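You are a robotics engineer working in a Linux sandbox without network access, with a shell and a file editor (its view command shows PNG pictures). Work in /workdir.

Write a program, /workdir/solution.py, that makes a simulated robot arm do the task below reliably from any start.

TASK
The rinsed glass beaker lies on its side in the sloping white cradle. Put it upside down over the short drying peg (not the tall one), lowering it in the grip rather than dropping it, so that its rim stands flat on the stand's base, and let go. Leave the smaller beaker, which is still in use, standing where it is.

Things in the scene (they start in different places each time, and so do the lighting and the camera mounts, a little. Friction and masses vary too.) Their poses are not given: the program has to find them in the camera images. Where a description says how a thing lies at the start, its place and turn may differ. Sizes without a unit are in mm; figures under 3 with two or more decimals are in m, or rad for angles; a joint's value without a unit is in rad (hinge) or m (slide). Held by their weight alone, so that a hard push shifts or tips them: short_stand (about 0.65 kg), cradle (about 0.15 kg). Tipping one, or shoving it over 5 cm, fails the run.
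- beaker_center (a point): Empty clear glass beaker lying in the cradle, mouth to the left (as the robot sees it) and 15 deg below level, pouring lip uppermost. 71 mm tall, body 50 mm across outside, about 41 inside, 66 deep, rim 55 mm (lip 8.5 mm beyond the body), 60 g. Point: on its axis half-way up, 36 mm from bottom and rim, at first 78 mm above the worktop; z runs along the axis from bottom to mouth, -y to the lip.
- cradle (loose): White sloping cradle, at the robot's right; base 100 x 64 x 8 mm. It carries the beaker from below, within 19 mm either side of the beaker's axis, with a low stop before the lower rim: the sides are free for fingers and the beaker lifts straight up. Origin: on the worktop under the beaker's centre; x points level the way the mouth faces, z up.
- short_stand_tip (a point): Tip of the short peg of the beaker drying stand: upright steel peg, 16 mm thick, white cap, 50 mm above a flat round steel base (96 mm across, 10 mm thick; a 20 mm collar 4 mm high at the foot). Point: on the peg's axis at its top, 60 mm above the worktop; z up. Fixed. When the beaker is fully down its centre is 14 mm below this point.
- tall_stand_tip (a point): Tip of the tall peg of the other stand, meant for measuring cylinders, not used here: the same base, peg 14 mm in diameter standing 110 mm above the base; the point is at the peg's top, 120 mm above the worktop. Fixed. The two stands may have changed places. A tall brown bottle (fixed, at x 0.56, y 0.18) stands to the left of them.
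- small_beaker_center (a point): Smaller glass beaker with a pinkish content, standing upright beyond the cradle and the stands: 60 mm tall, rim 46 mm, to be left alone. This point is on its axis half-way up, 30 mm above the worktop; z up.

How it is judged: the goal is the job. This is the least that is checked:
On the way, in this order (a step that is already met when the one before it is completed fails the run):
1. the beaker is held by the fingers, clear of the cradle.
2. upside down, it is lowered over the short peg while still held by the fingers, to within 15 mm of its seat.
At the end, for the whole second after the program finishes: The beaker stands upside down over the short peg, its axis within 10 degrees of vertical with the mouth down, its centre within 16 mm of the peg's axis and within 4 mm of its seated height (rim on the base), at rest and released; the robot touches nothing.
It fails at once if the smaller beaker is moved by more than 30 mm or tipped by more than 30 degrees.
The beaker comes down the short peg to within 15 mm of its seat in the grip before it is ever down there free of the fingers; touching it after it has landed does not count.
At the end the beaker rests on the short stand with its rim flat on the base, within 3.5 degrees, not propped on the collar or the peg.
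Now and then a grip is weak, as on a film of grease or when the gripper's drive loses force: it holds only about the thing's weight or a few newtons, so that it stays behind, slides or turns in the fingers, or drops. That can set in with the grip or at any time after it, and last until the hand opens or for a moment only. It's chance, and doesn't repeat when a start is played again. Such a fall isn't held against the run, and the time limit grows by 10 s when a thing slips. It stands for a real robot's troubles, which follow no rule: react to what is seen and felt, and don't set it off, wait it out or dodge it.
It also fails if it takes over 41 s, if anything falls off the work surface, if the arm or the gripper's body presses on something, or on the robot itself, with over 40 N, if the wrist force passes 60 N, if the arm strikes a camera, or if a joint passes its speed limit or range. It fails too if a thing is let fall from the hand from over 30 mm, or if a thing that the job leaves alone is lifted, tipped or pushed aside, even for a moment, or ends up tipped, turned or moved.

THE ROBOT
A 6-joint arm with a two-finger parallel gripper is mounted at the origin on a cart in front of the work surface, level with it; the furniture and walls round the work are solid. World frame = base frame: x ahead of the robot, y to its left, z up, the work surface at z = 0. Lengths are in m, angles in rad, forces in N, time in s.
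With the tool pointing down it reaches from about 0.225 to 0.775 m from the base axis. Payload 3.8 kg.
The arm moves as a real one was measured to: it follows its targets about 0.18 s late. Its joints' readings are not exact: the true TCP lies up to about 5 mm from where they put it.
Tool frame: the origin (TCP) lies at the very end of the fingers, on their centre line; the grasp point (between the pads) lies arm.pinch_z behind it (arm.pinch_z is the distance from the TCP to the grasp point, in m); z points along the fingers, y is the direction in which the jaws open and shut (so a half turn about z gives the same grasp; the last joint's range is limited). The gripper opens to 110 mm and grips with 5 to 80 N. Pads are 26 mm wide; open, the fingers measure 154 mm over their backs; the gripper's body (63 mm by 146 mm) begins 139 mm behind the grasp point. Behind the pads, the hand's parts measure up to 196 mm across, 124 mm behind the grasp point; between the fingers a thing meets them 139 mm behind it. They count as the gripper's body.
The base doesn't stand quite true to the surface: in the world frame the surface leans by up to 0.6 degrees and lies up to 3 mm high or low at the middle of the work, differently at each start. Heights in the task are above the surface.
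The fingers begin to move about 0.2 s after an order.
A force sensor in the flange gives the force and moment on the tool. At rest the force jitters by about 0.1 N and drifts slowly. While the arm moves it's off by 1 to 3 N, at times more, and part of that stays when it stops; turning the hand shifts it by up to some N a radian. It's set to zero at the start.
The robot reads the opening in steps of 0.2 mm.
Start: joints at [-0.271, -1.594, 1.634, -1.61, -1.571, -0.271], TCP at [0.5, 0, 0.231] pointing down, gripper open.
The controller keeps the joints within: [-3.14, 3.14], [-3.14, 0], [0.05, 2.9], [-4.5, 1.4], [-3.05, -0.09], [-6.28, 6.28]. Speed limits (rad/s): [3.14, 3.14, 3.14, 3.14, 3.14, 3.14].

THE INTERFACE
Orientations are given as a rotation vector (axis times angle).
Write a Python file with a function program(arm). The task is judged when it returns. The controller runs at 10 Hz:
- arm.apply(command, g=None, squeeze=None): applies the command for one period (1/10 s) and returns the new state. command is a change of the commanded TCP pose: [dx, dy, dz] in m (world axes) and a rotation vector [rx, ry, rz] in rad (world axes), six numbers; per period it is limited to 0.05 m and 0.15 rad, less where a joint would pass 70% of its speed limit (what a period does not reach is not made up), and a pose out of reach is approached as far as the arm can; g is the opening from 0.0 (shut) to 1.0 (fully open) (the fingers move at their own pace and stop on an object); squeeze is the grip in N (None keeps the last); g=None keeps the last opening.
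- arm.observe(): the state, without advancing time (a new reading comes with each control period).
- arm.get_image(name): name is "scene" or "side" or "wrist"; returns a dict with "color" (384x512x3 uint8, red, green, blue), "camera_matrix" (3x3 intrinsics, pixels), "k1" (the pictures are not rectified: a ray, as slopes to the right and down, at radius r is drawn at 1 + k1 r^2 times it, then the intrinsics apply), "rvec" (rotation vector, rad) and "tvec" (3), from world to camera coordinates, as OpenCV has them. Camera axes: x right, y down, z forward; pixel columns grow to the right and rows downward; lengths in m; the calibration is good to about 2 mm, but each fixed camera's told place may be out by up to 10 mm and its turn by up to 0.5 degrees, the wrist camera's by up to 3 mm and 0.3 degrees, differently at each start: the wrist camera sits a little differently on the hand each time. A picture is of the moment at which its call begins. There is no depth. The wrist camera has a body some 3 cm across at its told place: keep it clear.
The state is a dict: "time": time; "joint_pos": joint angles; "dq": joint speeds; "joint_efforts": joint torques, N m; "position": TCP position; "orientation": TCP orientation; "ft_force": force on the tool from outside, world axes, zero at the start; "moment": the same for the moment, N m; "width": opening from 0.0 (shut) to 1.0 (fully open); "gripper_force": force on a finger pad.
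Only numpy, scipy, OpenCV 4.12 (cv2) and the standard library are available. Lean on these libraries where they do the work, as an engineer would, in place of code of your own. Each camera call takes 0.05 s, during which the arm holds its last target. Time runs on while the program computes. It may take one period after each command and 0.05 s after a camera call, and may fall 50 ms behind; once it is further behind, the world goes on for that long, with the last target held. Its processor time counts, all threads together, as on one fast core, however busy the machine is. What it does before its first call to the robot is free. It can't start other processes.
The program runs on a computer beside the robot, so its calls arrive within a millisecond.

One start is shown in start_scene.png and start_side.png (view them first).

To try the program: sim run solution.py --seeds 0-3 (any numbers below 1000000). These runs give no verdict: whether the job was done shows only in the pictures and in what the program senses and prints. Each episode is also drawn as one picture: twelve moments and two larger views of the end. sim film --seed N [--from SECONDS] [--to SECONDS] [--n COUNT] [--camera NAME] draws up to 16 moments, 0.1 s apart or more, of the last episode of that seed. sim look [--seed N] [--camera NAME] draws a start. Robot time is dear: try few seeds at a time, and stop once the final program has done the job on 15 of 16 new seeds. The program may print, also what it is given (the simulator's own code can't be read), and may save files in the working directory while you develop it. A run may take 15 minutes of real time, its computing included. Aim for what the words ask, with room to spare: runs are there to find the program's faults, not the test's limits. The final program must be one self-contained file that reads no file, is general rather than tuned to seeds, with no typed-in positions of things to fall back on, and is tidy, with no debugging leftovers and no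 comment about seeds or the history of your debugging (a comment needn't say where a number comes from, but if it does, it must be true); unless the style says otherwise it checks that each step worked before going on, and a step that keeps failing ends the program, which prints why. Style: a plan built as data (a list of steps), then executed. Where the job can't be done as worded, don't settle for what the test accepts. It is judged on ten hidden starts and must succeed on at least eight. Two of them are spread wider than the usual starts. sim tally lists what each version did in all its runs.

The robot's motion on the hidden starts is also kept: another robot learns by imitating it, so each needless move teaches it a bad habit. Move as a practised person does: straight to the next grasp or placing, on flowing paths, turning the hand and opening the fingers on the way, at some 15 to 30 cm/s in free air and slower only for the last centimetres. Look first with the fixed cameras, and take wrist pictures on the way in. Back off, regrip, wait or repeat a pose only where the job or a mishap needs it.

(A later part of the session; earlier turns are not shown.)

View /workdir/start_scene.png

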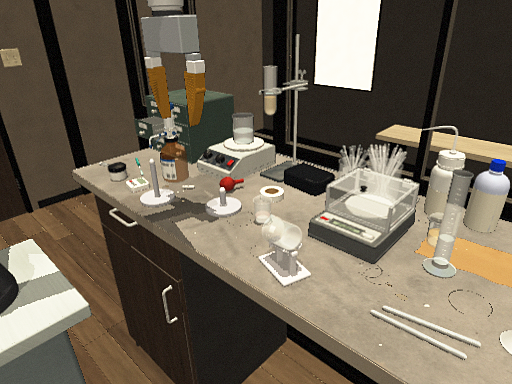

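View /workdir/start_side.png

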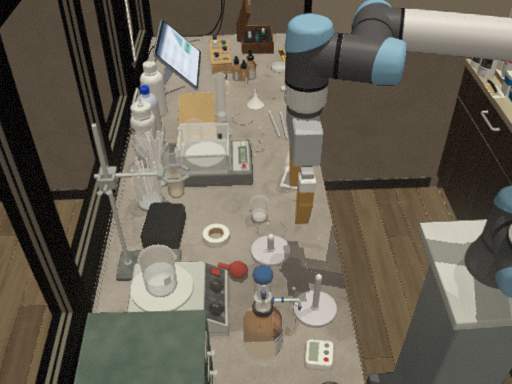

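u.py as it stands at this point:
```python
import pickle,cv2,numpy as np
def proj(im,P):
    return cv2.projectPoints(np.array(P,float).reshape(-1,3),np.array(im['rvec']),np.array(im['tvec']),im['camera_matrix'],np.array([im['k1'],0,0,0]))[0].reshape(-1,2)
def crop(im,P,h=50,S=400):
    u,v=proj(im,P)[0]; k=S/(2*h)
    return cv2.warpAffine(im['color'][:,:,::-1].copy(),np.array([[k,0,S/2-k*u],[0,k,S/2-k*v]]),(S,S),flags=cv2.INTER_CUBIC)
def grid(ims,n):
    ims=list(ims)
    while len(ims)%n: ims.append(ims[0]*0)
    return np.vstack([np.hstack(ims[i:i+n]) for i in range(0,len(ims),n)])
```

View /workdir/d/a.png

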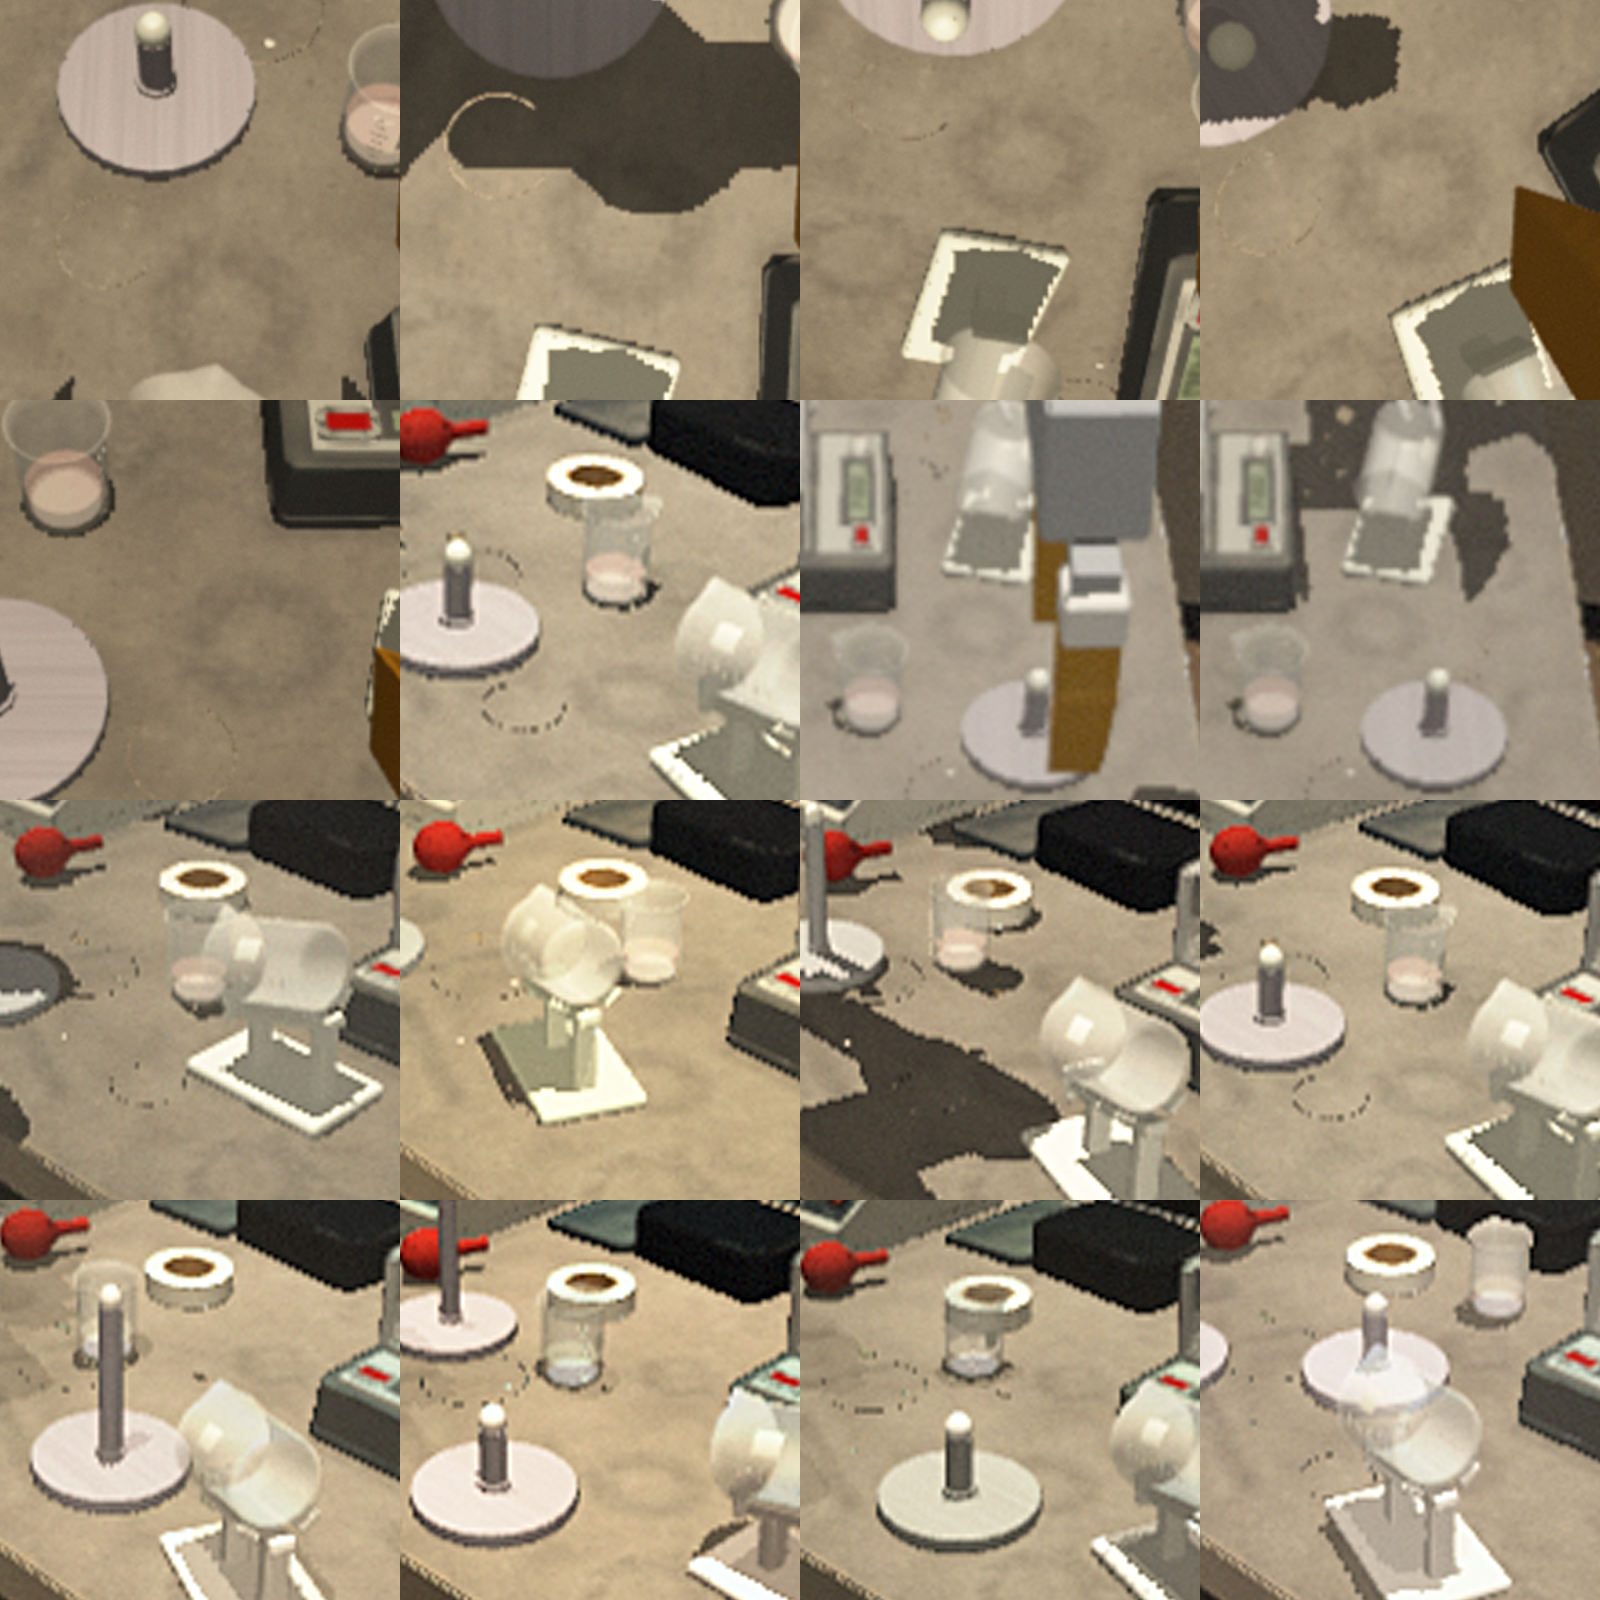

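```bash
cd /workdir; python3 -c "
from u import *
L=pickle.load(open('d/tour0.pkl','rb'))
W=[x[2] for x in L if x[0]=='wrist']
def ch(im):
    c=np.log(cv2.GaussianBlur(im['color'].astype(np.float32),(0,0),0.7)+4); d=c[...,2]-c[...,0]
    m=np.median(d[120:260,150:350])
    return np.clip(100+(d-m)*500,0,255).astype(np.uint8)
S=[pickle.load(open(f'd/start{k}.pkl','rb')) for k in range(8)]
o=[ch(W[i]) for i in (6,8,13)]+[ch(S[k]['scene']) for k in (0,1,2,4,6,7)]+[ch(S[k]['wrist']) for k in (0,1,6)]
cv2.imwrite('d/a.png',grid(o,3))
for s in S:
  for n in ['scene','side']:
    R=cv2.Rodrigues(np.array(s[n]['rvec']))[0]; print(n,(-R.T@s[n]['tvec']).round(3),s[n]['camera_matrix'][0,0].round(),round(s[n]['k1'],3),end=' ')
  print()
"
```

View /workdir/d/a.png

```text
scene [ 0.018 -0.749  0.426] 355.0 -0.023 side [0.61  0.808 0.975] 539.0 -0.139 
scene [ 0.039 -0.727  0.43 ] 355.0 -0.023 side [0.636 0.819 0.99 ] 539.0 -0.139 
scene [ 0.011 -0.747  0.425] 355.0 -0.023 side [0.632 0.809 0.993] 539.0 -0.139 
scene [ 0.018 -0.732  0.426] 355.0 -0.023 side [0.6   0.812 0.985] 539.0 -0.139 
scene [ 0.031 -0.721  0.457] 355.0 -0.023 side [0.622 0.82  0.992] 539.0 -0.139 
scene [ 0.027 -0.72   0.42 ] 355.0 -0.023 side [0.636 0.799 0.986] 539.0 -0.139 
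scene [ 0.001 -0.74   0.415] 355.0 -0.023 side [0.606 0.789 0.973] 539.0 -0.139 
scene [ 0.04  -0.716  0.456] 355.0 -0.023 side [0.618 0.811 0.998] 539.0 -0.139
```

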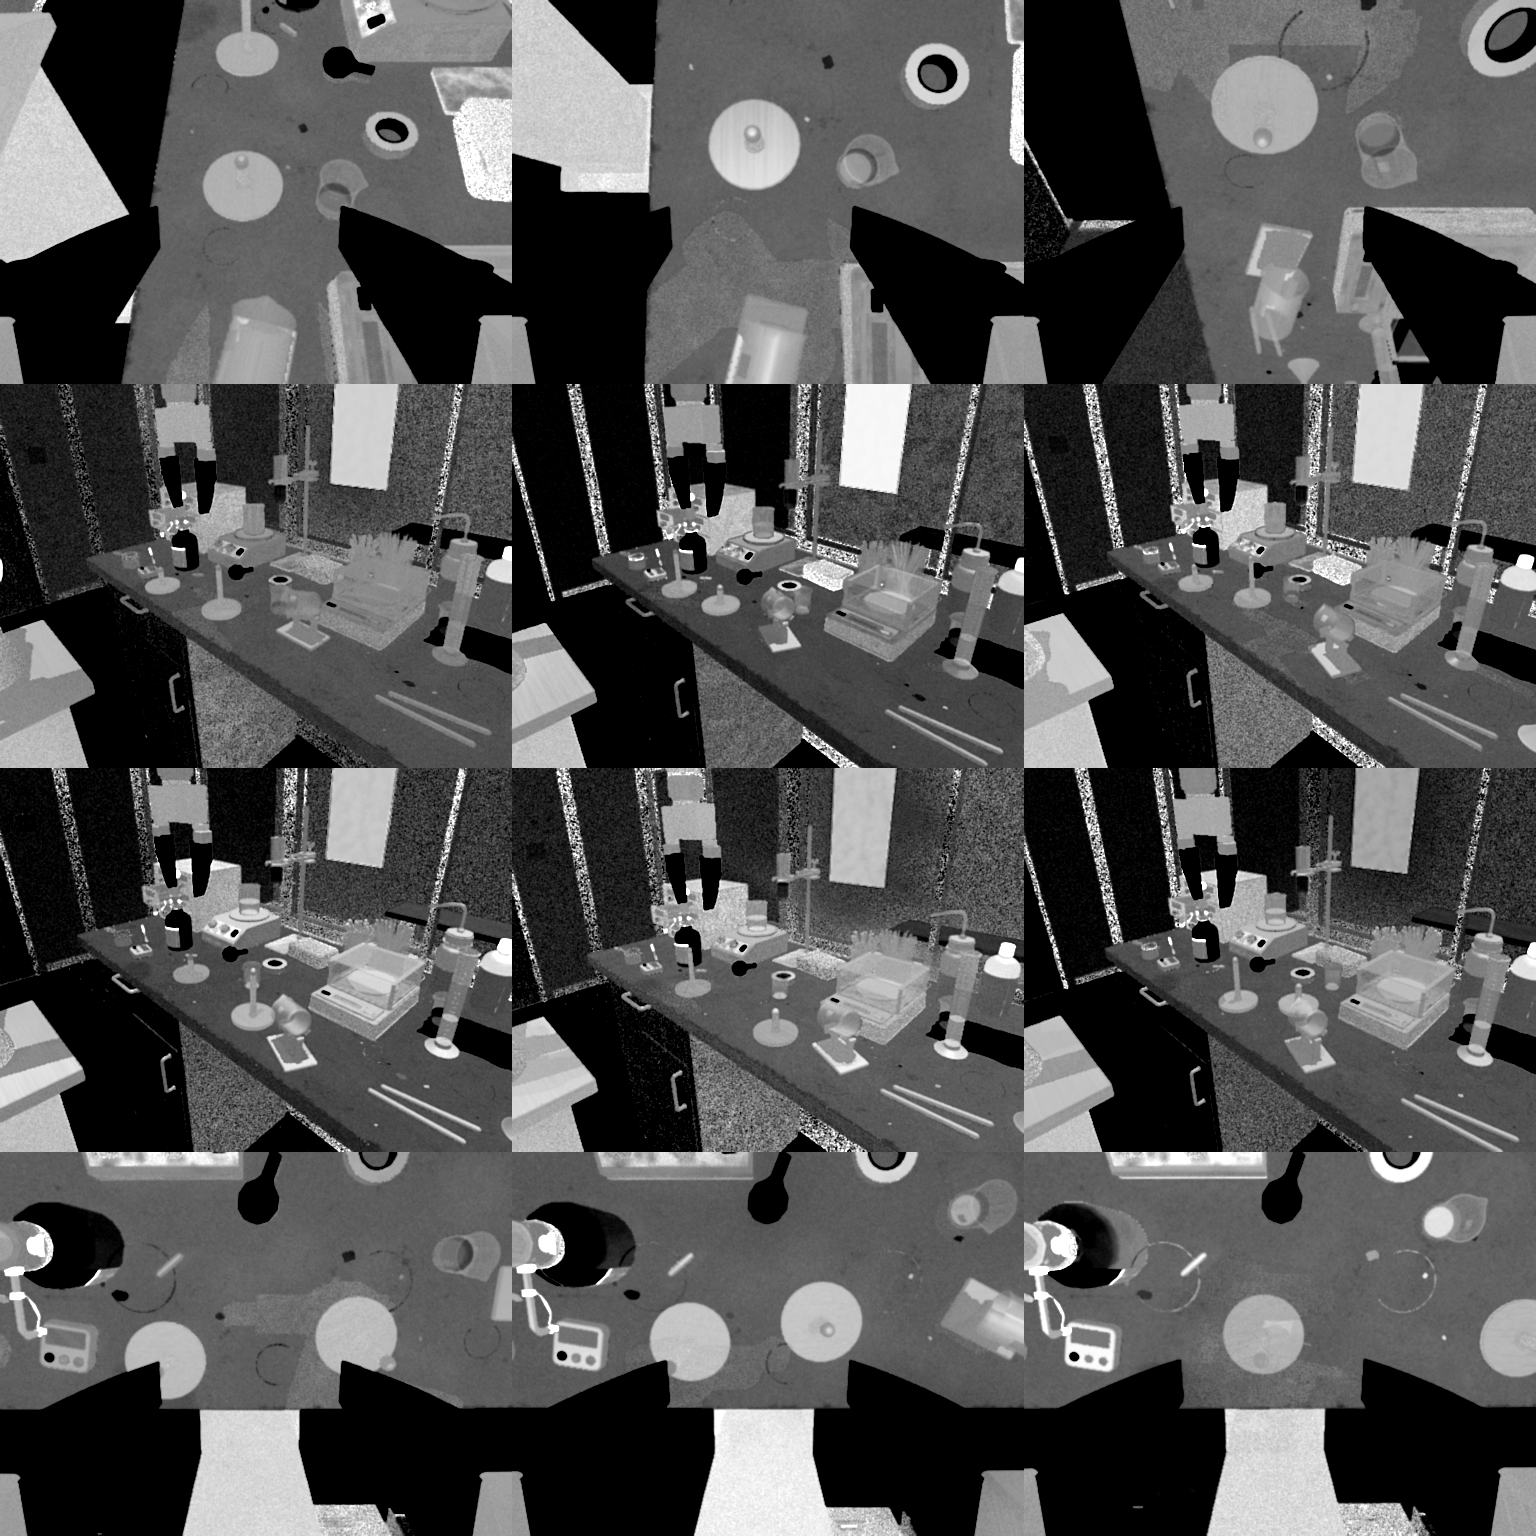

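```bash
cd /workdir; cat > vis.py <<'E'
import cv2
import numpy as np
from scipy.optimize import least_squares
from scipy.spatial.transform import Rotation

UP = np.array([0.0, 0.0, 1.0])

def ring(radius, z, n=32):
    a = np.linspace(0, 2 * np.pi, n, endpoint=False)
    return np.c_[radius * np.cos(a), radius * np.sin(a), np.full(n, z)]

def lathe(*profile):
    return np.vstack([ring(r, z) for r, z in profile])

def box(xs, ys, zs):
    return np.array([[x, y, z] for x in xs for y in ys for z in zs], float)

SLOPE = np.radians(15)
BEAKER = [lathe((0.023, -0.0355), (0.025, -0.033), (0.025, 0.031)), lathe((0.025, 0.031), (0.0275, 0.0355))]
LIP = np.vstack([ring(0.025, 0.026), ring(0.0275, 0.0355), [[0, -0.0335, 0.0355]]])
IN_CRADLE = np.array([[0, -np.sin(SLOPE), np.cos(SLOPE)], [-1, 0, 0], [0, -np.cos(SLOPE), -np.sin(SLOPE)]])
PLATE = box((-0.05, 0.05), (-0.032, 0.032), (0, 0.008))
POSTS = box((-0.026, 0.026), (-0.008, 0.008), (0.008, 0.055))
CRADLE = [PLATE] + [p @ IN_CRADLE.T + 0.078 * UP for p in (BEAKER[0], LIP)]
DISC = lathe((0.048, 0), (0.048, 0.010))
def peg(r, top): return lathe((r, 0.01), (r, top - r), (0.7 * r, top - 0.3 * r), (0.2 * r, top))
SHORT = [DISC, peg(0.008, 0.06)]
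TALL = [DISC, peg(0.007, 0.12)]

class View:
    def __init__(self, shot):
        self.R = Rotation.from_rotvec(shot["rvec"]).as_matrix()
        self.t = np.asarray(shot["tvec"], float)
        self.K = np.asarray(shot["camera_matrix"], float)
        self.k1 = float(shot["k1"])
        self.color = shot["color"]
        rgb = np.log(cv2.GaussianBlur(shot["color"].astype(np.float32), (0, 0), 0.7) + 4)
        self.tint = rgb[..., 2] - rgb[..., 0]
        seen = self.sample(self.tint, self.project(ground_grid(0.01, 0)))
        seen = seen[np.isfinite(seen)]
        self.tint -= np.median(seen)
        hidden = cv2.dilate((self.tint < -0.25).astype(np.uint8), np.ones((3, 3)))
        self.tint[hidden > 0] = np.nan

    def project(self, points):
        c = points @ self.R.T + self.t
        s = c[..., :2] / np.maximum(c[..., 2:], 1e-3)
        r2 = np.minimum((s * s).sum(-1, keepdims=True), 1.5)
        return s * (1 + self.k1 * r2) * self.K.diagonal()[:2] + self.K[:2, 2]

    @staticmethod
    def sample(image, uv):
        uv = np.clip(uv, -9, 999).astype(np.float32)
        return cv2.remap(image, uv, None, cv2.INTER_LINEAR, borderValue=np.nan)

AREA = ((0.36, 0.70), (-0.58, 0.26))
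def ground_grid(step, z):
    x, y = np.meshgrid(np.arange(*AREA[0], step), np.arange(*AREA[1], step))
    return np.dstack([x, y, np.full_like(x, z)])
E
cat > t1.py <<'E'
from vis import *
from u import grid
import pickle
o=[]
for k in range(8):
    s=pickle.load(open(f'd/start{k}.pkl','rb'))
    for n in ['scene','side','wrist']:
        v=View(s[n]); im=v.sample(v.tint,v.project(ground_grid(0.002,0.008)))
        g=np.clip(60+im*700,0,255); c=np.dstack([np.nan_to_num(g,nan=q) for q in (120,0,0)]).astype(np.uint8); o.append(c)
cv2.imwrite('d/a.png',grid(o,12))
E
python3 t1.py
```

View /workdir/d/a.png

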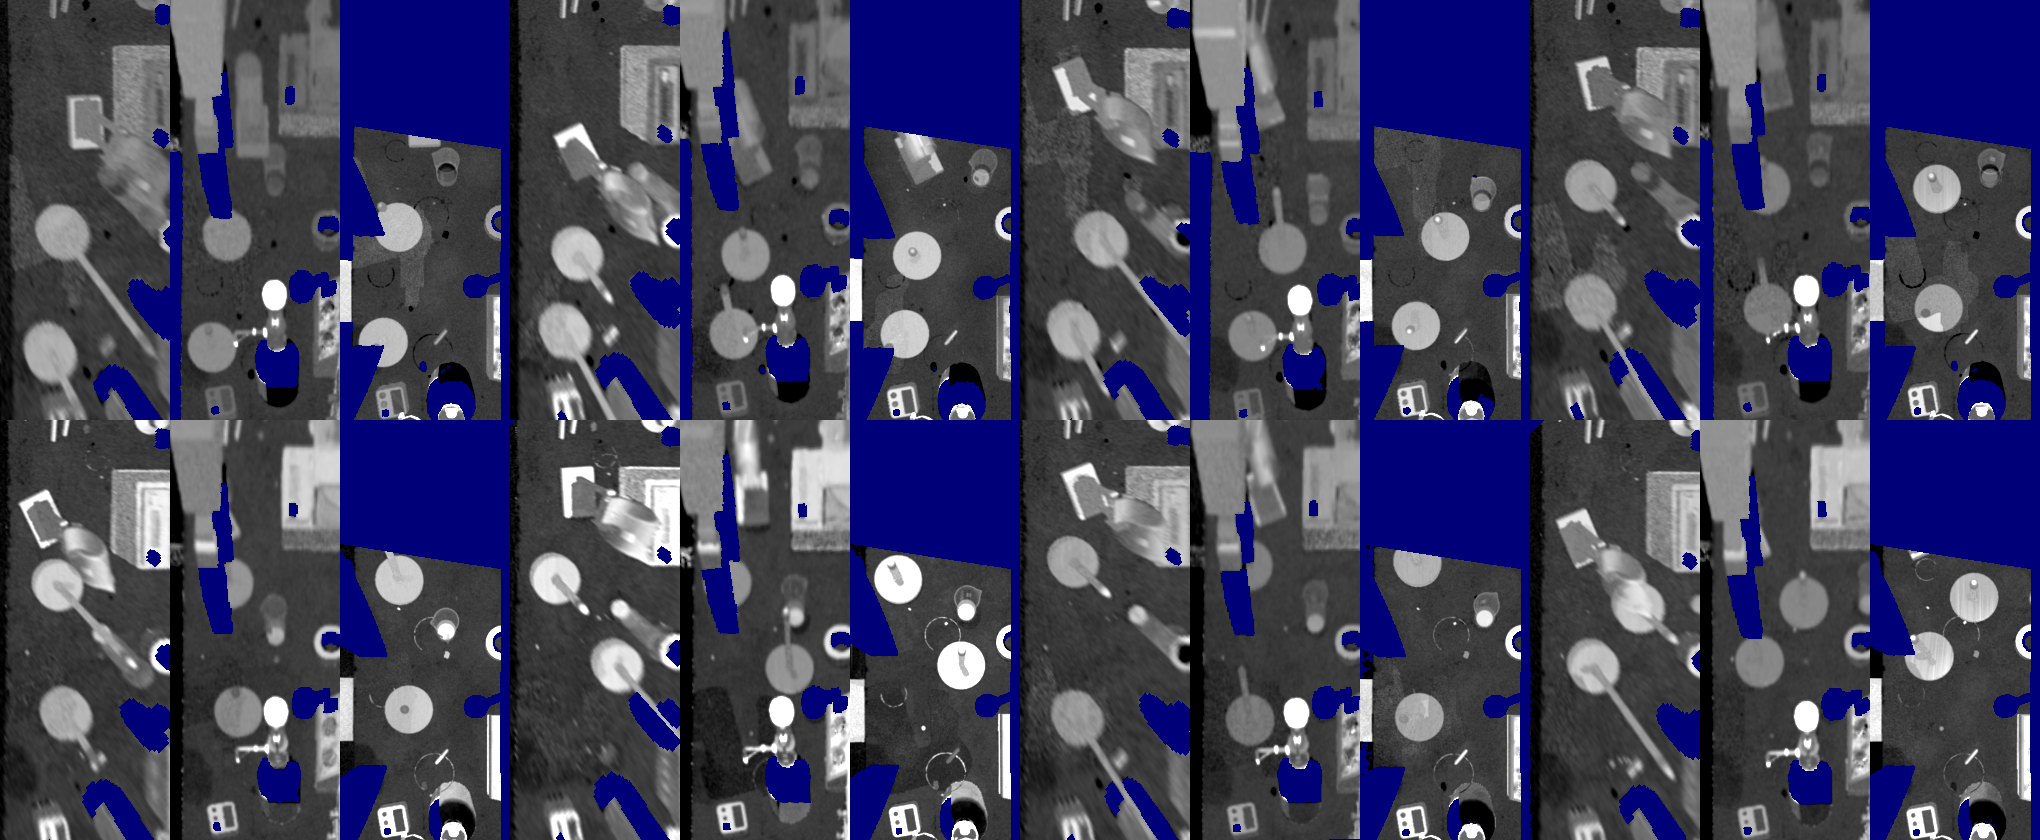

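```bash
cd /workdir; cat >> vis.py <<'E'

def standing(q):
    """Pose (R, t) from x, y, z, yaw."""
    c, s = np.cos(q[3]), np.sin(q[3])
    return np.array([[c, -s, 0], [s, c, 0], [0, 0, 1]]), np.asarray(q[:3])

def placed(points, pose):
    return points @ pose[0].T + pose[1]

def outline(view, parts, pose, spacing=3.0):
    """Points (object frame) on the silhouette of a union of convex parts, and their outward image normals."""
    hulls, points, normals, owner = [], [], [], []
    for k, part in enumerate(parts):
        uv = view.project(placed(part, pose))
        i = cv2.convexHull(uv.astype(np.float32), returnPoints=False).ravel()
        j = np.roll(i, -1)
        side = uv[j] - uv[i]
        length = np.linalg.norm(side, axis=1) + 1e-9
        out = np.c_[side[:, 1], -side[:, 0]] / length[:, None]
        ends = np.cumsum(length)
        s = np.arange(spacing / 2, ends[-1], max(spacing, ends[-1] / 120))
        e = np.searchsorted(ends, s)
        f = ((ends[e] - s) / length[e])[:, None]
        hulls.append((out, (out * uv[i]).sum(1)))
        points.append(f * part[i[e]] + (1 - f) * part[j[e]])
        normals.append(out[e])
        owner.append(np.full(len(e), k))
    points, normals, owner = np.vstack(points), np.vstack(normals), np.concatenate(owner)
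    beyond = view.project(placed(points, pose)) + 1.5 * normals
    free = np.ones(len(points), bool)
    for k, (out, offset) in enumerate(hulls):
        free &= (owner == k) | ((beyond @ out.T - offset).max(1) > 0)
    return points[free], normals[free]

def scan(view, parts, area, level, yaws, count=1, step=0.003):
    """Best matches (score, x, y, yaw) of a silhouette, searched in the picture as cast on the plane z = level."""
    half = 0.075 if count > 1 else 0.13
    n = int(half / step)
    xs, ys = (np.arange(lo - n * step, hi + n * step, step) for lo, hi in area)
    plane = np.dstack([*np.meshgrid(xs, ys), np.full((len(ys), len(xs)), level)])
    image = np.nan_to_num(np.clip(view.sample(view.tint, view.project(plane)) / 0.07, 0, 1) - 0.5)
    middle = np.r_[np.mean(area, axis=1), 0]
    eye = -view.R.T @ view.t
    scores = []
    for yaw in yaws:
        mask = np.zeros((2 * n + 1, 2 * n + 1), np.uint8)
        for part in parts:
            rays = placed(part, standing([*middle, yaw])) - eye
            cast = eye + rays * (level - eye[2]) / rays[:, 2:] - middle
            cv2.fillConvexPoly(mask, cv2.convexHull(np.round(16 * (cast[:, :2] / step + n)).astype(np.int32)), 1, shift=4)
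        band = cv2.getStructuringElement(cv2.MORPH_ELLIPSE, (7, 7))
        inner, outer = mask - cv2.erode(mask, band), cv2.dilate(mask, band) - mask
        template = (inner / inner.sum() - outer / outer.sum()).astype(np.float32)
        scores.append(cv2.matchTemplate(image, template, cv2.TM_CCORR))
    best, which = np.max(scores, axis=0), np.argmax(scores, axis=0)
    found = []
    for _ in range(count):
        _, score, _, (i, j) = cv2.minMaxLoc(best)
        found.append((score, np.array([xs[i + n], ys[j + n], 0, yaws[which[j, i]]])))
        cv2.circle(best, (i, j), int(0.05 / step), -1, -1)
    return found

def find_edges(view, parts, pose, reach):
    points, normals = outline(view, parts, pose)
    uv = view.project(placed(points, pose))
    offsets = np.arange(-reach - 1, reach + 1.01, 0.5)
    profile = np.tanh(view.sample(view.tint, uv[:, None] + offsets[:, None] * normals[:, None]) / 0.15)
    seen = np.isfinite(profile).all(1)
    drop = np.nan_to_num(profile[:, :-4] - profile[:, 4:])
    at = (drop * np.exp(-0.5 * (offsets[2:-2] / reach) ** 2)).argmax(1)
    good = seen & (drop[np.arange(len(at)), at] > 0.1)
    return points[good], normals[good], (uv + offsets[2:-2][at][:, None] * normals)[good], seen.sum(), len(seen)

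def fit(views, parts, pose_of, guess, spread, reaches=(6, 3, 2)):
    q = guess = np.asarray(guess, float)
    for reach in reaches:
        edges = [(v, *find_edges(v, parts, pose_of(q), reach)) for v in views]
        def misses(q):
            pose = pose_of(q)
            return np.concatenate([((v.project(placed(p, pose)) - uv) * n).sum(1) for v, p, n, uv, *_ in edges])
        def residuals(u):
            m = misses(guess + u * spread) / (reach / 3)
            return np.r_[np.sign(m) * np.sqrt(np.log1p(m * m)) * 0.4, u]
        q = guess + spread * least_squares(residuals, (q - guess) / spread, method="lm", diff_step=None, max_nfev=25, ftol=1e-3).x
    seen = sum(e[4] for e in edges)
    return q, (np.abs(misses(q)) < 1.2).sum() / max(seen, 1), seen / max(sum(e[5] for e in edges), 1)
E
cat >> u.py <<'E'
def overlay(v,parts,pose,h=60,S=400,tint=False,fn=None):
    import __main__ as m
    fn=fn or m.outline
    p,n=fn(v,parts,pose); uv=v.project(p@pose[0].T+pose[1]); u,w=(uv.max(0)+uv.min(0))/2; k=S/(2*h)
    src=v.color[:,:,::-1].copy() if not tint else cv2.cvtColor(np.nan_to_num(np.clip(60+v.tint*700,0,255)).astype(np.uint8),cv2.COLOR_GRAY2BGR)
    im=cv2.warpAffine(src,np.array([[k,0,S/2-k*u],[0,k,S/2-k*w]]),(S,S),flags=cv2.INTER_CUBIC)
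    for q in (uv-[u,w])*k+S/2: cv2.circle(im,tuple(np.round(q).astype(int)),1,(0,0,255),-1)
    return im
E
cat > t1.py <<'E'
from vis import *
from u import grid,overlay
import pickle,time
np.set_printoptions(precision=3,suppress=True,linewidth=200)
o=[]
for k in range(8):
    s=pickle.load(open(f'd/start{k}.pkl','rb'))
    t=time.process_time()
    V={n:View(s[n]) for n in ['scene','side','wrist']}
    v=V['scene']
    c=scan(v,[PLATE],AREA,0.005,np.radians(np.arange(30,151,10)),4)
    r=[(sc,*fit([v],CRADLE,standing,q,np.array([.01,.01,.002,.2]),(4,3,2))) for sc,q in c]
    print(k,time.process_time()-t)
    for x in r: print('  C',round(x[0],2),x[1],round(x[2],2),round(x[3],2))
    q=max(r,key=lambda x:x[0]+x[2])[1]
    o.append(overlay(v,CRADLE,standing(q),45))
    for sc,q in scan(v,[DISC],AREA,0.005,[0],4):
        q,a,b=fit([v],[DISC],standing,q,np.array([.01,.01,.002,.2]),(4,2))
        print('  S',round(sc,2),q,round(a,2),[ (lambda x:(x[0][:2],round(x[1],2),round(x[2],2)))(fit([V[n]],[DISC],standing,q,np.array([.02,.02,.002,.2]),(12,6,2))) for n in ('side','wrist')])
cv2.imwrite('d/a.png',grid(o,4))
E
OMP_NUM_THREADS=1 python3 t1.py
```

View /workdir/d/a.png

```text
0 0.07628185700000001
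  C 0.64 [ 0.535 -0.332  0.     1.517] 0.66 0.99
  C 0.4 [ 0.463  0.133 -0.     2.505] 0.37 0.95
  C 0.4 [ 0.501 -0.11  -0.     1.571] 0.41 0.9
  C 0.38 [ 0.628 -0.435  0.     1.539] 0.38 1.0
  S 0.62 [ 0.486 -0.113  0.    -0.004] 0.94 [(array([ 0.473, -0.112]), np.float64(1.0), np.float64(0.84)), (array([ 0.476, -0.126]), np.float64(0.94), np.float64(0.85))]
  S 0.56 [0.461 0.127 0.    0.001] 0.96 [(array([0.443, 0.112]), np.float64(0.91), np.float64(1.0)), (array([0.456, 0.122]), np.float64(0.12), np.float64(0.8))]
  S 0.34 [ 0.524 -0.335  0.     0.001] 0.38 [(array([ 0.515, -0.323]), np.float64(0.44), np.float64(0.78)), (array([ 0.53 , -0.338]), np.float64(0.48), np.float64(0.28))]
  S 0.25 [ 0.628  0.253 -0.    -0.006] 0.43 [(array([0.639, 0.252]), np.float64(0.29), np.float64(0.57)), (array([0.618, 0.259]), np.float64(0.12), np.float64(0.46))]
1 0.08230372399999997
  C 0.61 [ 0.501 -0.27  -0.     1.114] 0.84 1.0
  C 0.42 [ 0.623 -0.436  0.     1.53 ] 0.48 1.0
  C 0.41 [ 0.488 -0.066  0.     1.555] 0.33 0.92
  C 0.39 [ 0.487  0.092 -0.     1.7  ] 0.4 0.79
  S 0.74 [ 0.497 -0.07   0.    -0.005] 0.97 [(array([ 0.49 , -0.073]), np.float64(1.0), np.float64(1.0)), (array([ 0.493, -0.07 ]), np.float64(1.0), np.float64(1.0))]
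  S 0.61 [ 0.471  0.087  0.    -0.001] 0.97 [(array([0.466, 0.084]), np.float64(0.95), np.float64(1.0)), (array([0.469, 0.087]), np.float64(1.0), np.float64(0.92))]
  S 0.31 [ 0.508 -0.278  0.    -0.028] 0.45 [(array([ 0.493, -0.27 ]), np.float64(0.57), np.float64(0.64)), (array([ 0.51 , -0.277]), np.float64(0.38), np.float64(0.72))]
  S 0.26 [ 0.635 -0.35   0.    -0.008] 0.35 [(array([ 0.624, -0.375]), np.float64(0.54), np.float64(0.9)), (array([ 0.635, -0.35 ]), np.float64(0.0), np.float64(0.0))]
2 0.06667197199999997
  C 0.49 [ 0.476 -0.404 -0.     1.202] 0.72 1.0
  C 0.46 [ 0.68  -0.111 -0.     0.602] 0.45 0.92
  C 0.4 [ 0.537 -0.096 -0.     1.509] 0.39 0.86
  C 0.4 [0.465 0.089 0.    1.266] 0.29 0.94
  S 0.68 [ 0.524 -0.099  0.    -0.008] 0.94 [(array([ 0.544, -0.087]), np.float64(0.95), np.float64(1.0)), (array([ 0.53 , -0.108]), np.float64(1.0), np.float64(1.0))]
  S 0.6 [0.468 0.086 0.    0.004] 0.93 [(array([0.484, 0.089]), np.float64(0.98), np.float64(1.0)), (array([0.471, 0.071]), np.float64(1.0), np.float64(0.96))]
  S 0.36 [ 0.682 -0.118 -0.     0.001] 0.72 [(array([ 0.678, -0.124]), np.float64(0.35), np.float64(1.0)), (array([ 0.697, -0.133]), np.float64(0.51), np.float64(0.37))]
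  S 0.28 [ 0.464 -0.402  0.     0.001] 0.41 [(array([ 0.452, -0.397]), np.float64(0.05), np.float64(0.67)), (array([ 0.464, -0.402]), np.float64(0.0), np.float64(0.0))]
3 0.09695605900000004
  C 0.45 [ 0.498 -0.409 -0.001  1.38 ] 0.72 0.96
  C 0.43 [ 0.678 -0.125 -0.     0.947] 0.41 0.89
  C 0.4 [ 0.615 -0.432 -0.     1.544] 0.41 1.0
  C 0.38 [0.476 0.035 0.    1.158] 0.51 0.68
  S 0.71 [ 0.484 -0.205 -0.    -0.037] 0.95 [(array([ 0.49 , -0.208]), np.float64(0.95), np.float64(0.56)), (array([ 0.493, -0.204]), np.float64(1.0), np.float64(1.0))]
  S 0.58 [ 0.483  0.027  0.    -0.012] 0.97 [(array([0.495, 0.035]), np.float64(0.83), np.float64(1.0)), (array([0.496, 0.035]), np.float64(1.0), np.float64(1.0))]
  S 0.27 [ 0.689 -0.133 -0.    -0.   ] 0.44 [(array([ 0.697, -0.142]), np.float64(0.36), np.float64(1.0)), (array([ 0.7  , -0.141]), np.float64(0.56), np.float64(0.34))]
  S 0.27 [ 0.508 -0.415 -0.     0.011] 0.37 [(array([ 0.498, -0.415]), np.float64(0.39), np.float64(0.77)), (array([ 0.508, -0.415]), np.float64(0.0), np.float64(0.0))]
4 0.07392606899999987
  C 0.6 [ 0.452 -0.379  0.     1.105] 0.83 1.0
  C 0.41 [0.483 0.014 0.    1.7  ] 0.37 0.87
  C 0.41 [ 0.623 -0.428  0.     1.575] 0.29 1.0
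  C 0.37 [ 0.461  0.239 -0.     1.178] 0.57 0.97
  S 0.77 [0.493 0.011 0.    0.017] 0.97 [(array([0.495, 0.001]), np.float64(1.0), np.float64(1.0)), (array([ 0.497, -0.002]), np.float64(0.99), np.float64(1.0))]
  S 0.64 [ 0.476 -0.248 -0.    -0.016] 0.95 [(array([ 0.476, -0.257]), np.float64(0.94), np.float64(0.48)), (array([ 0.477, -0.262]), np.float64(0.95), np.float64(0.94))]
  S 0.33 [ 0.435 -0.374  0.    -0.001] 0.51 [(array([ 0.449, -0.365]), np.float64(0.57), np.float64(0.74)), (array([ 0.435, -0.374]), np.float64(0.0), np.float64(0.0))]
  S 0.26 [ 0.687 -0.578 -0.    -0.003] 0.42 [(array([ 0.687, -0.58 ]), np.float64(0.52), np.float64(1.0)), (array([ 0.687, -0.578]), np.float64(0.0), np.float64(0.0))]
5 0.08521144200000008
  C 0.45 [ 0.682 -0.114  0.     0.828] 0.41 0.92
  C 0.41 [ 0.571 -0.079 -0.     1.092] 0.37 0.64
  C 0.37 [ 0.5   -0.432 -0.001  1.507] 0.59 0.99
  C 0.37 [ 0.463  0.228 -0.001  1.163] 0.39 0.97
  S 0.75 [ 0.577 -0.086 -0.    -0.009] 0.96 [(array([ 0.578, -0.086]), np.float64(0.97), np.float64(0.89)), (array([ 0.581, -0.09 ]), np.float64(1.0), np.float64(1.0))]
  S 0.71 [ 0.452 -0.261 -0.     0.042] 0.98 [(array([ 0.452, -0.26 ]), np.float64(0.79), np.float64(0.42)), (array([ 0.455, -0.264]), np.float64(1.0), np.float64(1.0))]
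  S 0.3 [ 0.693 -0.13   0.     0.017] 0.44 [(array([ 0.696, -0.138]), np.float64(0.22), np.float64(1.0)), (array([ 0.701, -0.14 ]), np.float64(0.58), np.float64(0.33))]
  S 0.29 [ 0.516 -0.437 -0.     0.019] 0.42 [(array([ 0.501, -0.426]), np.float64(0.5), np.float64(0.73)), (array([ 0.516, -0.437]), np.float64(0.0), np.float64(0.0))]
6 0.09304319399999983
  C 0.52 [ 0.495 -0.434 -0.     1.227] 0.73 0.94
  C 0.48 [ 0.686 -0.122 -0.     0.717] 0.41 1.0
  C 0.43 [0.472 0.023 0.    1.406] 0.48 0.85
  C 0.39 [ 0.468  0.239 -0.     1.177] 0.42 0.97
  S 0.69 [ 0.469 -0.294 -0.     0.009] 0.95 [(array([ 0.473, -0.294]), np.float64(0.77), np.float64(0.67)), (array([ 0.473, -0.299]), np.float64(1.0), np.float64(0.61))]
  S 0.68 [ 0.477  0.02   0.    -0.001] 0.97 [(array([0.479, 0.017]), np.float64(0.95), np.float64(1.0)), (array([0.478, 0.013]), np.float64(1.0), np.float64(1.0))]
  S 0.3 [ 0.506 -0.442  0.     0.01 ] 0.43 [(array([ 0.497, -0.426]), np.float64(0.58), np.float64(0.87)), (array([ 0.506, -0.442]), np.float64(0.0), np.float64(0.0))]
  S 0.27 [ 0.696 -0.128 -0.    -0.004] 0.43 [(array([ 0.699, -0.136]), np.float64(0.35), np.float64(1.0)), (array([ 0.7 , -0.14]), np.float64(0.53), np.float64(0.34))]
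7 0.08605312700000001
  C 0.63 [ 0.464 -0.341 -0.     1.194] 0.67 1.0
  C 0.41 [ 0.475 -0.083  0.     1.72 ] 0.34 0.97
  C 0.41 [ 0.474  0.256 -0.     1.185] 0.57 0.97
  C 0.4 [ 0.633 -0.424  0.     1.558] 0.3 1.0
  S 0.79 [ 0.488 -0.085  0.     0.007] 0.97 [(array([ 0.478, -0.1  ]), np.float64(1.0), np.float64(0.86)), (array([ 0.478, -0.108]), np.float64(0.96), np.float64(0.88))]
  S 0.58 [ 0.578 -0.206  0.    -0.003] 0.94 [(array([ 0.567, -0.218]), np.float64(0.91), np.float64(1.0)), (array([ 0.567, -0.226]), np.float64(0.99), np.float64(1.0))]
  S 0.31 [ 0.472 -0.348 -0.     0.008] 0.38 [(array([ 0.452, -0.345]), np.float64(0.38), np.float64(0.68)), (array([ 0.468, -0.353]), np.float64(0.47), np.float64(0.22))]
  S 0.27 [ 0.619  0.252  0.    -0.   ] 0.43 [(array([0.63 , 0.261]), np.float64(0.16), np.float64(0.67)), (array([0.613, 0.253]), np.float64(0.16), np.float64(0.68))]
```

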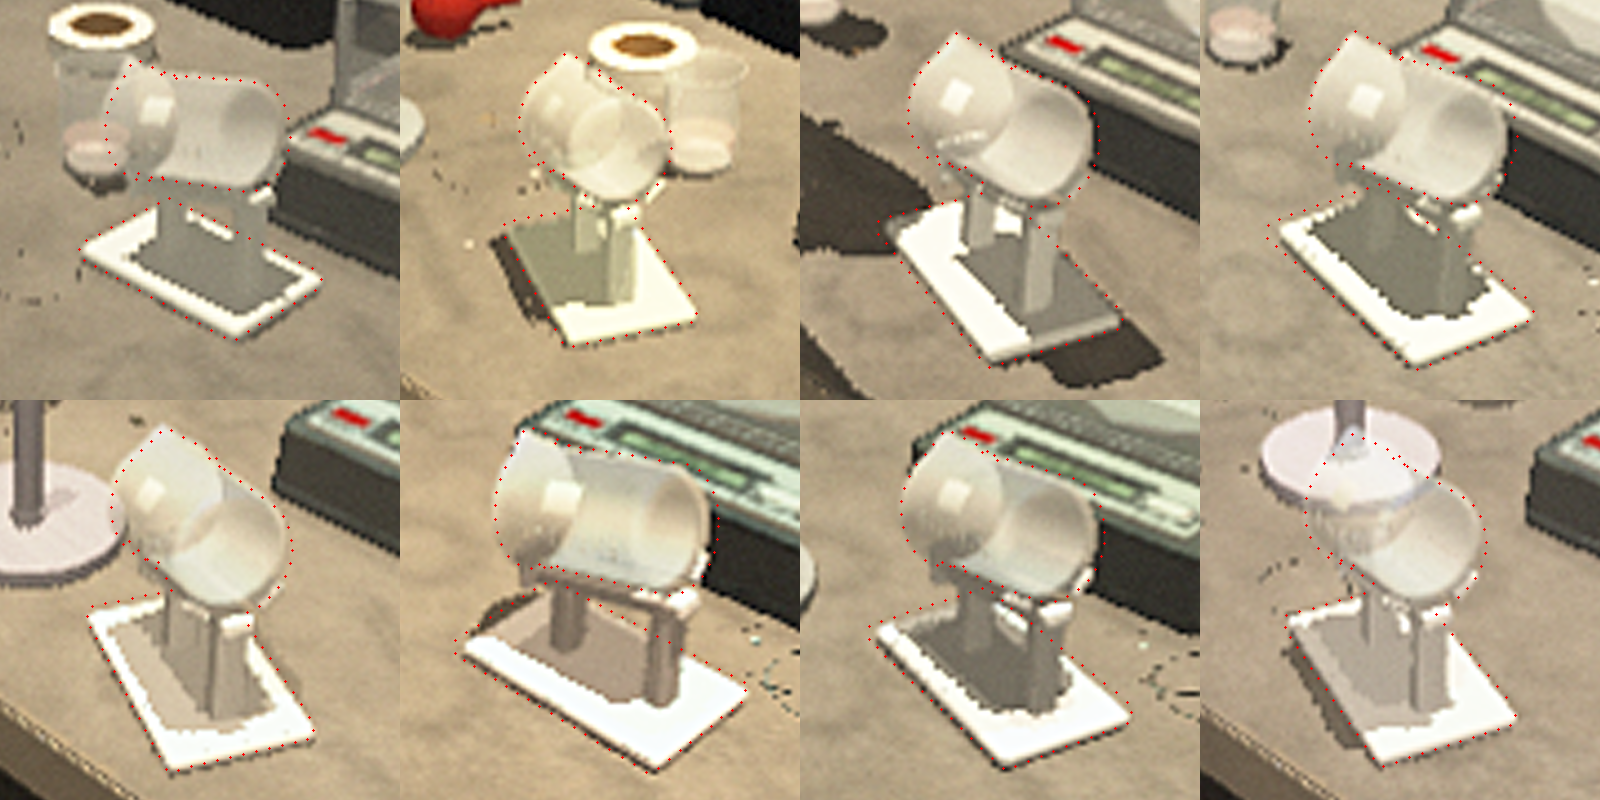

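```bash
cd /workdir; python3 -c "
from u import *
s=pickle.load(open('d/start3.pkl','rb'))
a=cv2.resize(s['scene']['color'][100:330,130:512,::-1],None,fx=4,fy=4,interpolation=cv2.INTER_CUBIC)
b=cv2.resize(s['side']['color'][60:384,130:350,::-1],None,fx=4,fy=4,interpolation=cv2.INTER_CUBIC)
cv2.imwrite('d/a.png',a);cv2.imwrite('d/b.png',b)
L=pickle.load(open('d/tour0.pkl','rb'))
from scipy.spatial.transform import Rotation as Ro
for x in L[10::15]:
  st=x[1]; z=Ro.from_rotvec(st['orientation']).apply([0,0,1]); w=st['position']-0.341*z
  j=np.arctan2(w[1],w[0])-np.arcsin(.134/np.hypot(*w[:2])); n=np.array([-np.sin(j),np.cos(j),0]); a=np.cross(z,n); a/=np.linalg.norm(a)
  d=np.linalg.norm(w-.1*a-.134*n-[0,0,.163]); print(round(j,3),np.arccos((d*d-.425**2-.392**2)/(2*.425*.392)).round(3),st['joint_pos'].round(3))
"
```

View /workdir/d/a.png

View /workdir/d/b.png

```text
-0.429 1.701 [-0.43  -1.635  1.701 -1.662 -1.467 -0.611]
-1.011 1.182 [-1.011 -1.099  1.181 -1.115 -1.157 -2.393]
-1.042 0.759 [-1.043 -0.803  0.757 -0.813 -1.207 -2.75 ]
-0.751 1.603 [-0.751 -1.389  1.602 -1.733 -1.519 -2.324]
-0.661 1.708 [-0.661 -1.452  1.707 -1.869 -1.627 -2.233]
-0.33 1.929 [-0.33  -1.509  1.929 -2.175 -2.063 -1.947]
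-0.697 2.033 [-0.697 -1.686  2.032 -2.18  -1.59  -1.69 ]
-1.41 2.421 [-1.411 -1.93   2.42  -2.218 -0.8   -1.351]
```

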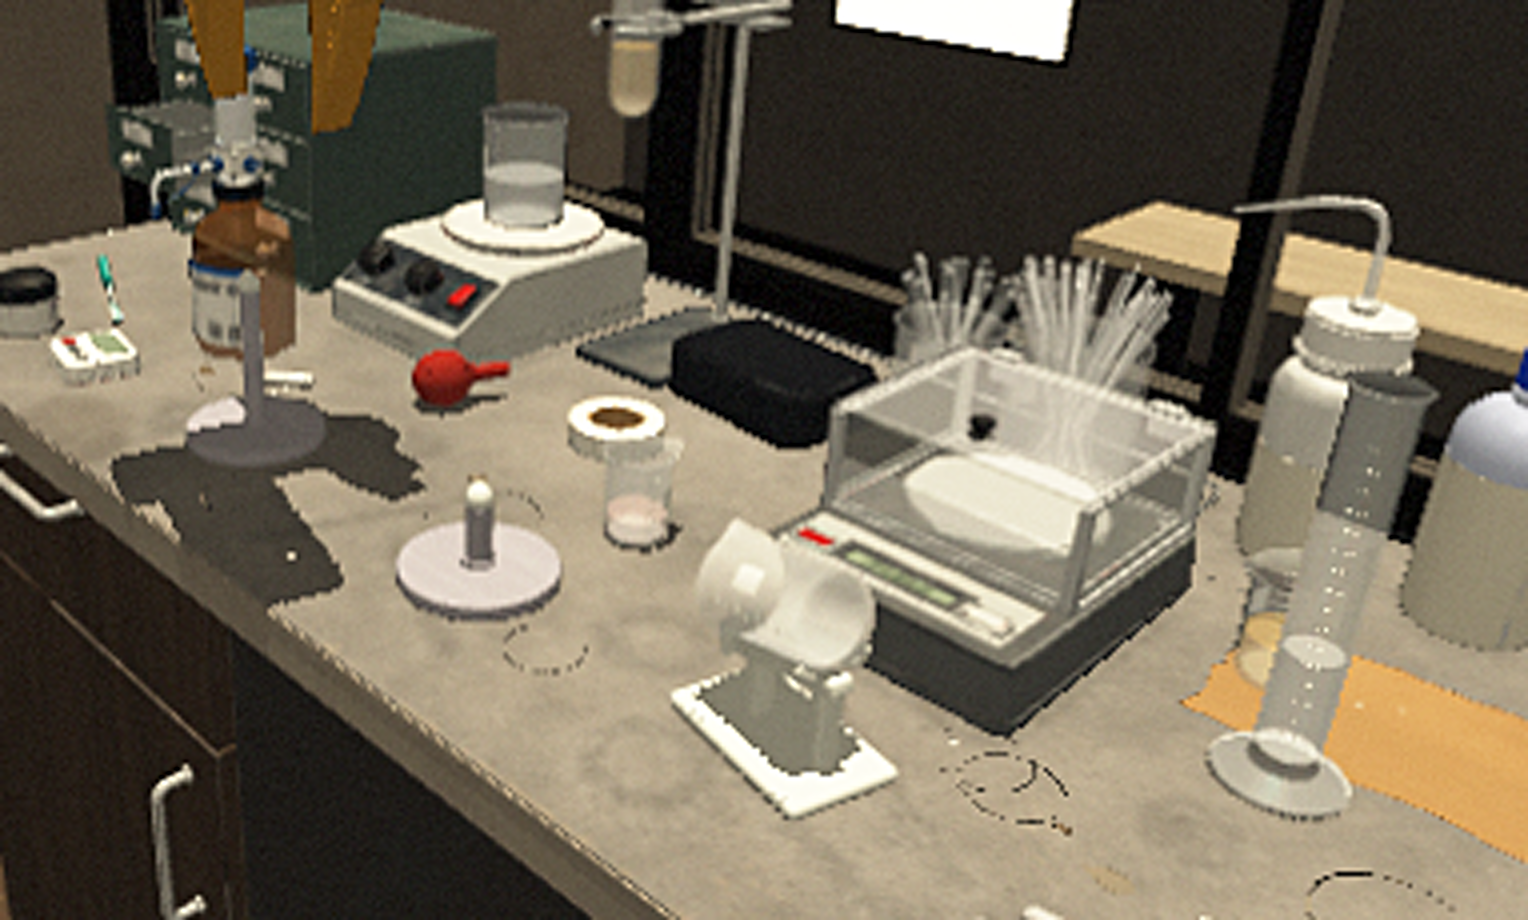

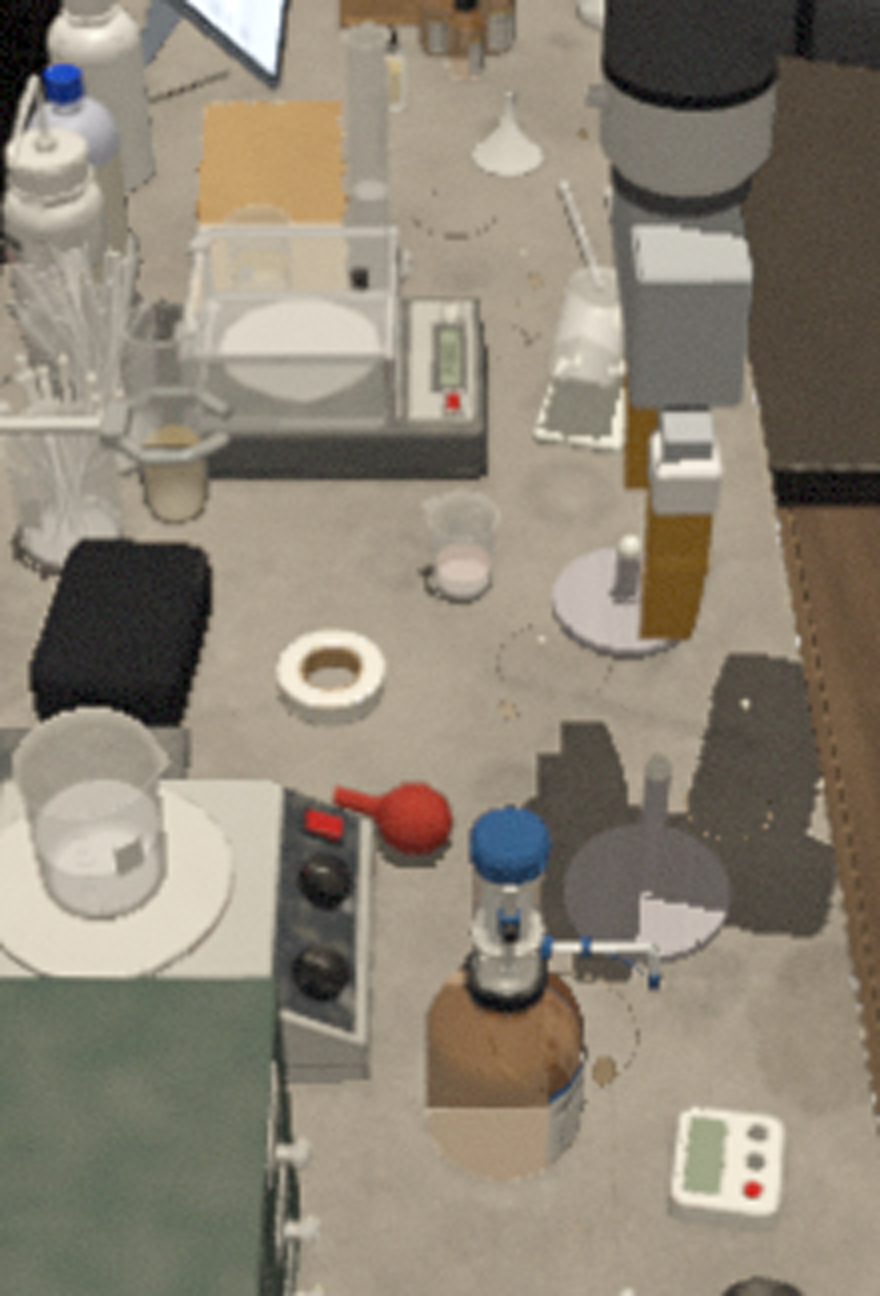

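```bash
cd /workdir; python3 -c "
from u import *
from scipy.optimize import least_squares
s=pickle.load(open('d/start3.pkl','rb'))
def tri(n,a,b):
    a=np.array(a)/4+[130,100]; b=np.array(b)/4+[130,60]
    r=least_squares(lambda p:np.r_[proj(s['scene'],p)[0]-a,proj(s['side'],p)[0]-b],[.6,0,.1]); print(n,r.x.round(3),r.fun.round(1))
tri('bottle top',(235,50),(510,835)); tri('spout',(158,178),(655,948)); tri('spout end',(158,215),(655,985))
tri('bal glass near right',(1085,505),(395,232)); tri('bal glass near left',(835,405),(388,355)); tri('bal front right',(1010,665),(478,300)); tri('bal front left',(775,528),(485,425))
tri('cyl top',(1390,388),(367,40)); tri('tube bottom',(633,112),(175,515)); tri('tall',(247,275),(657,762)); tri('small',(642,450),(460,512))
"
```

```text
bottle top [0.577 0.181 0.229] [ 0.8 -0.3  0.4  0.3]
spout [0.507 0.181 0.143] [ 0.5 -0.1  0.3  0.1]
spout end [0.505 0.182 0.115] [ 0.4 -0.1  0.3  0.1]
bal glass near right [ 0.638 -0.476  0.108] [ 0.9 -0.7  1.   1.4]
bal glass near left [ 0.64  -0.329  0.109] [ 1.5 -1.1  1.4  1.7]
bal front right [ 0.579 -0.482  0.045] [ 0.7 -0.5  0.9  1.1]
bal front left [ 0.581 -0.336  0.051] [-0.6  0.4 -0.7 -0.7]
cyl top [ 0.658 -0.583  0.202] [ 0.8 -0.9  0.9  1.9]
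tube bottom [ 0.751 -0.062  0.209] [ 1.4 -1.   0.8  1. ]
tall [0.491 0.035 0.113] [ 1.3 -0.4  1.   0.5]
small [ 0.594 -0.231  0.057] [ 1.5 -0.9  1.4  1.3]
```

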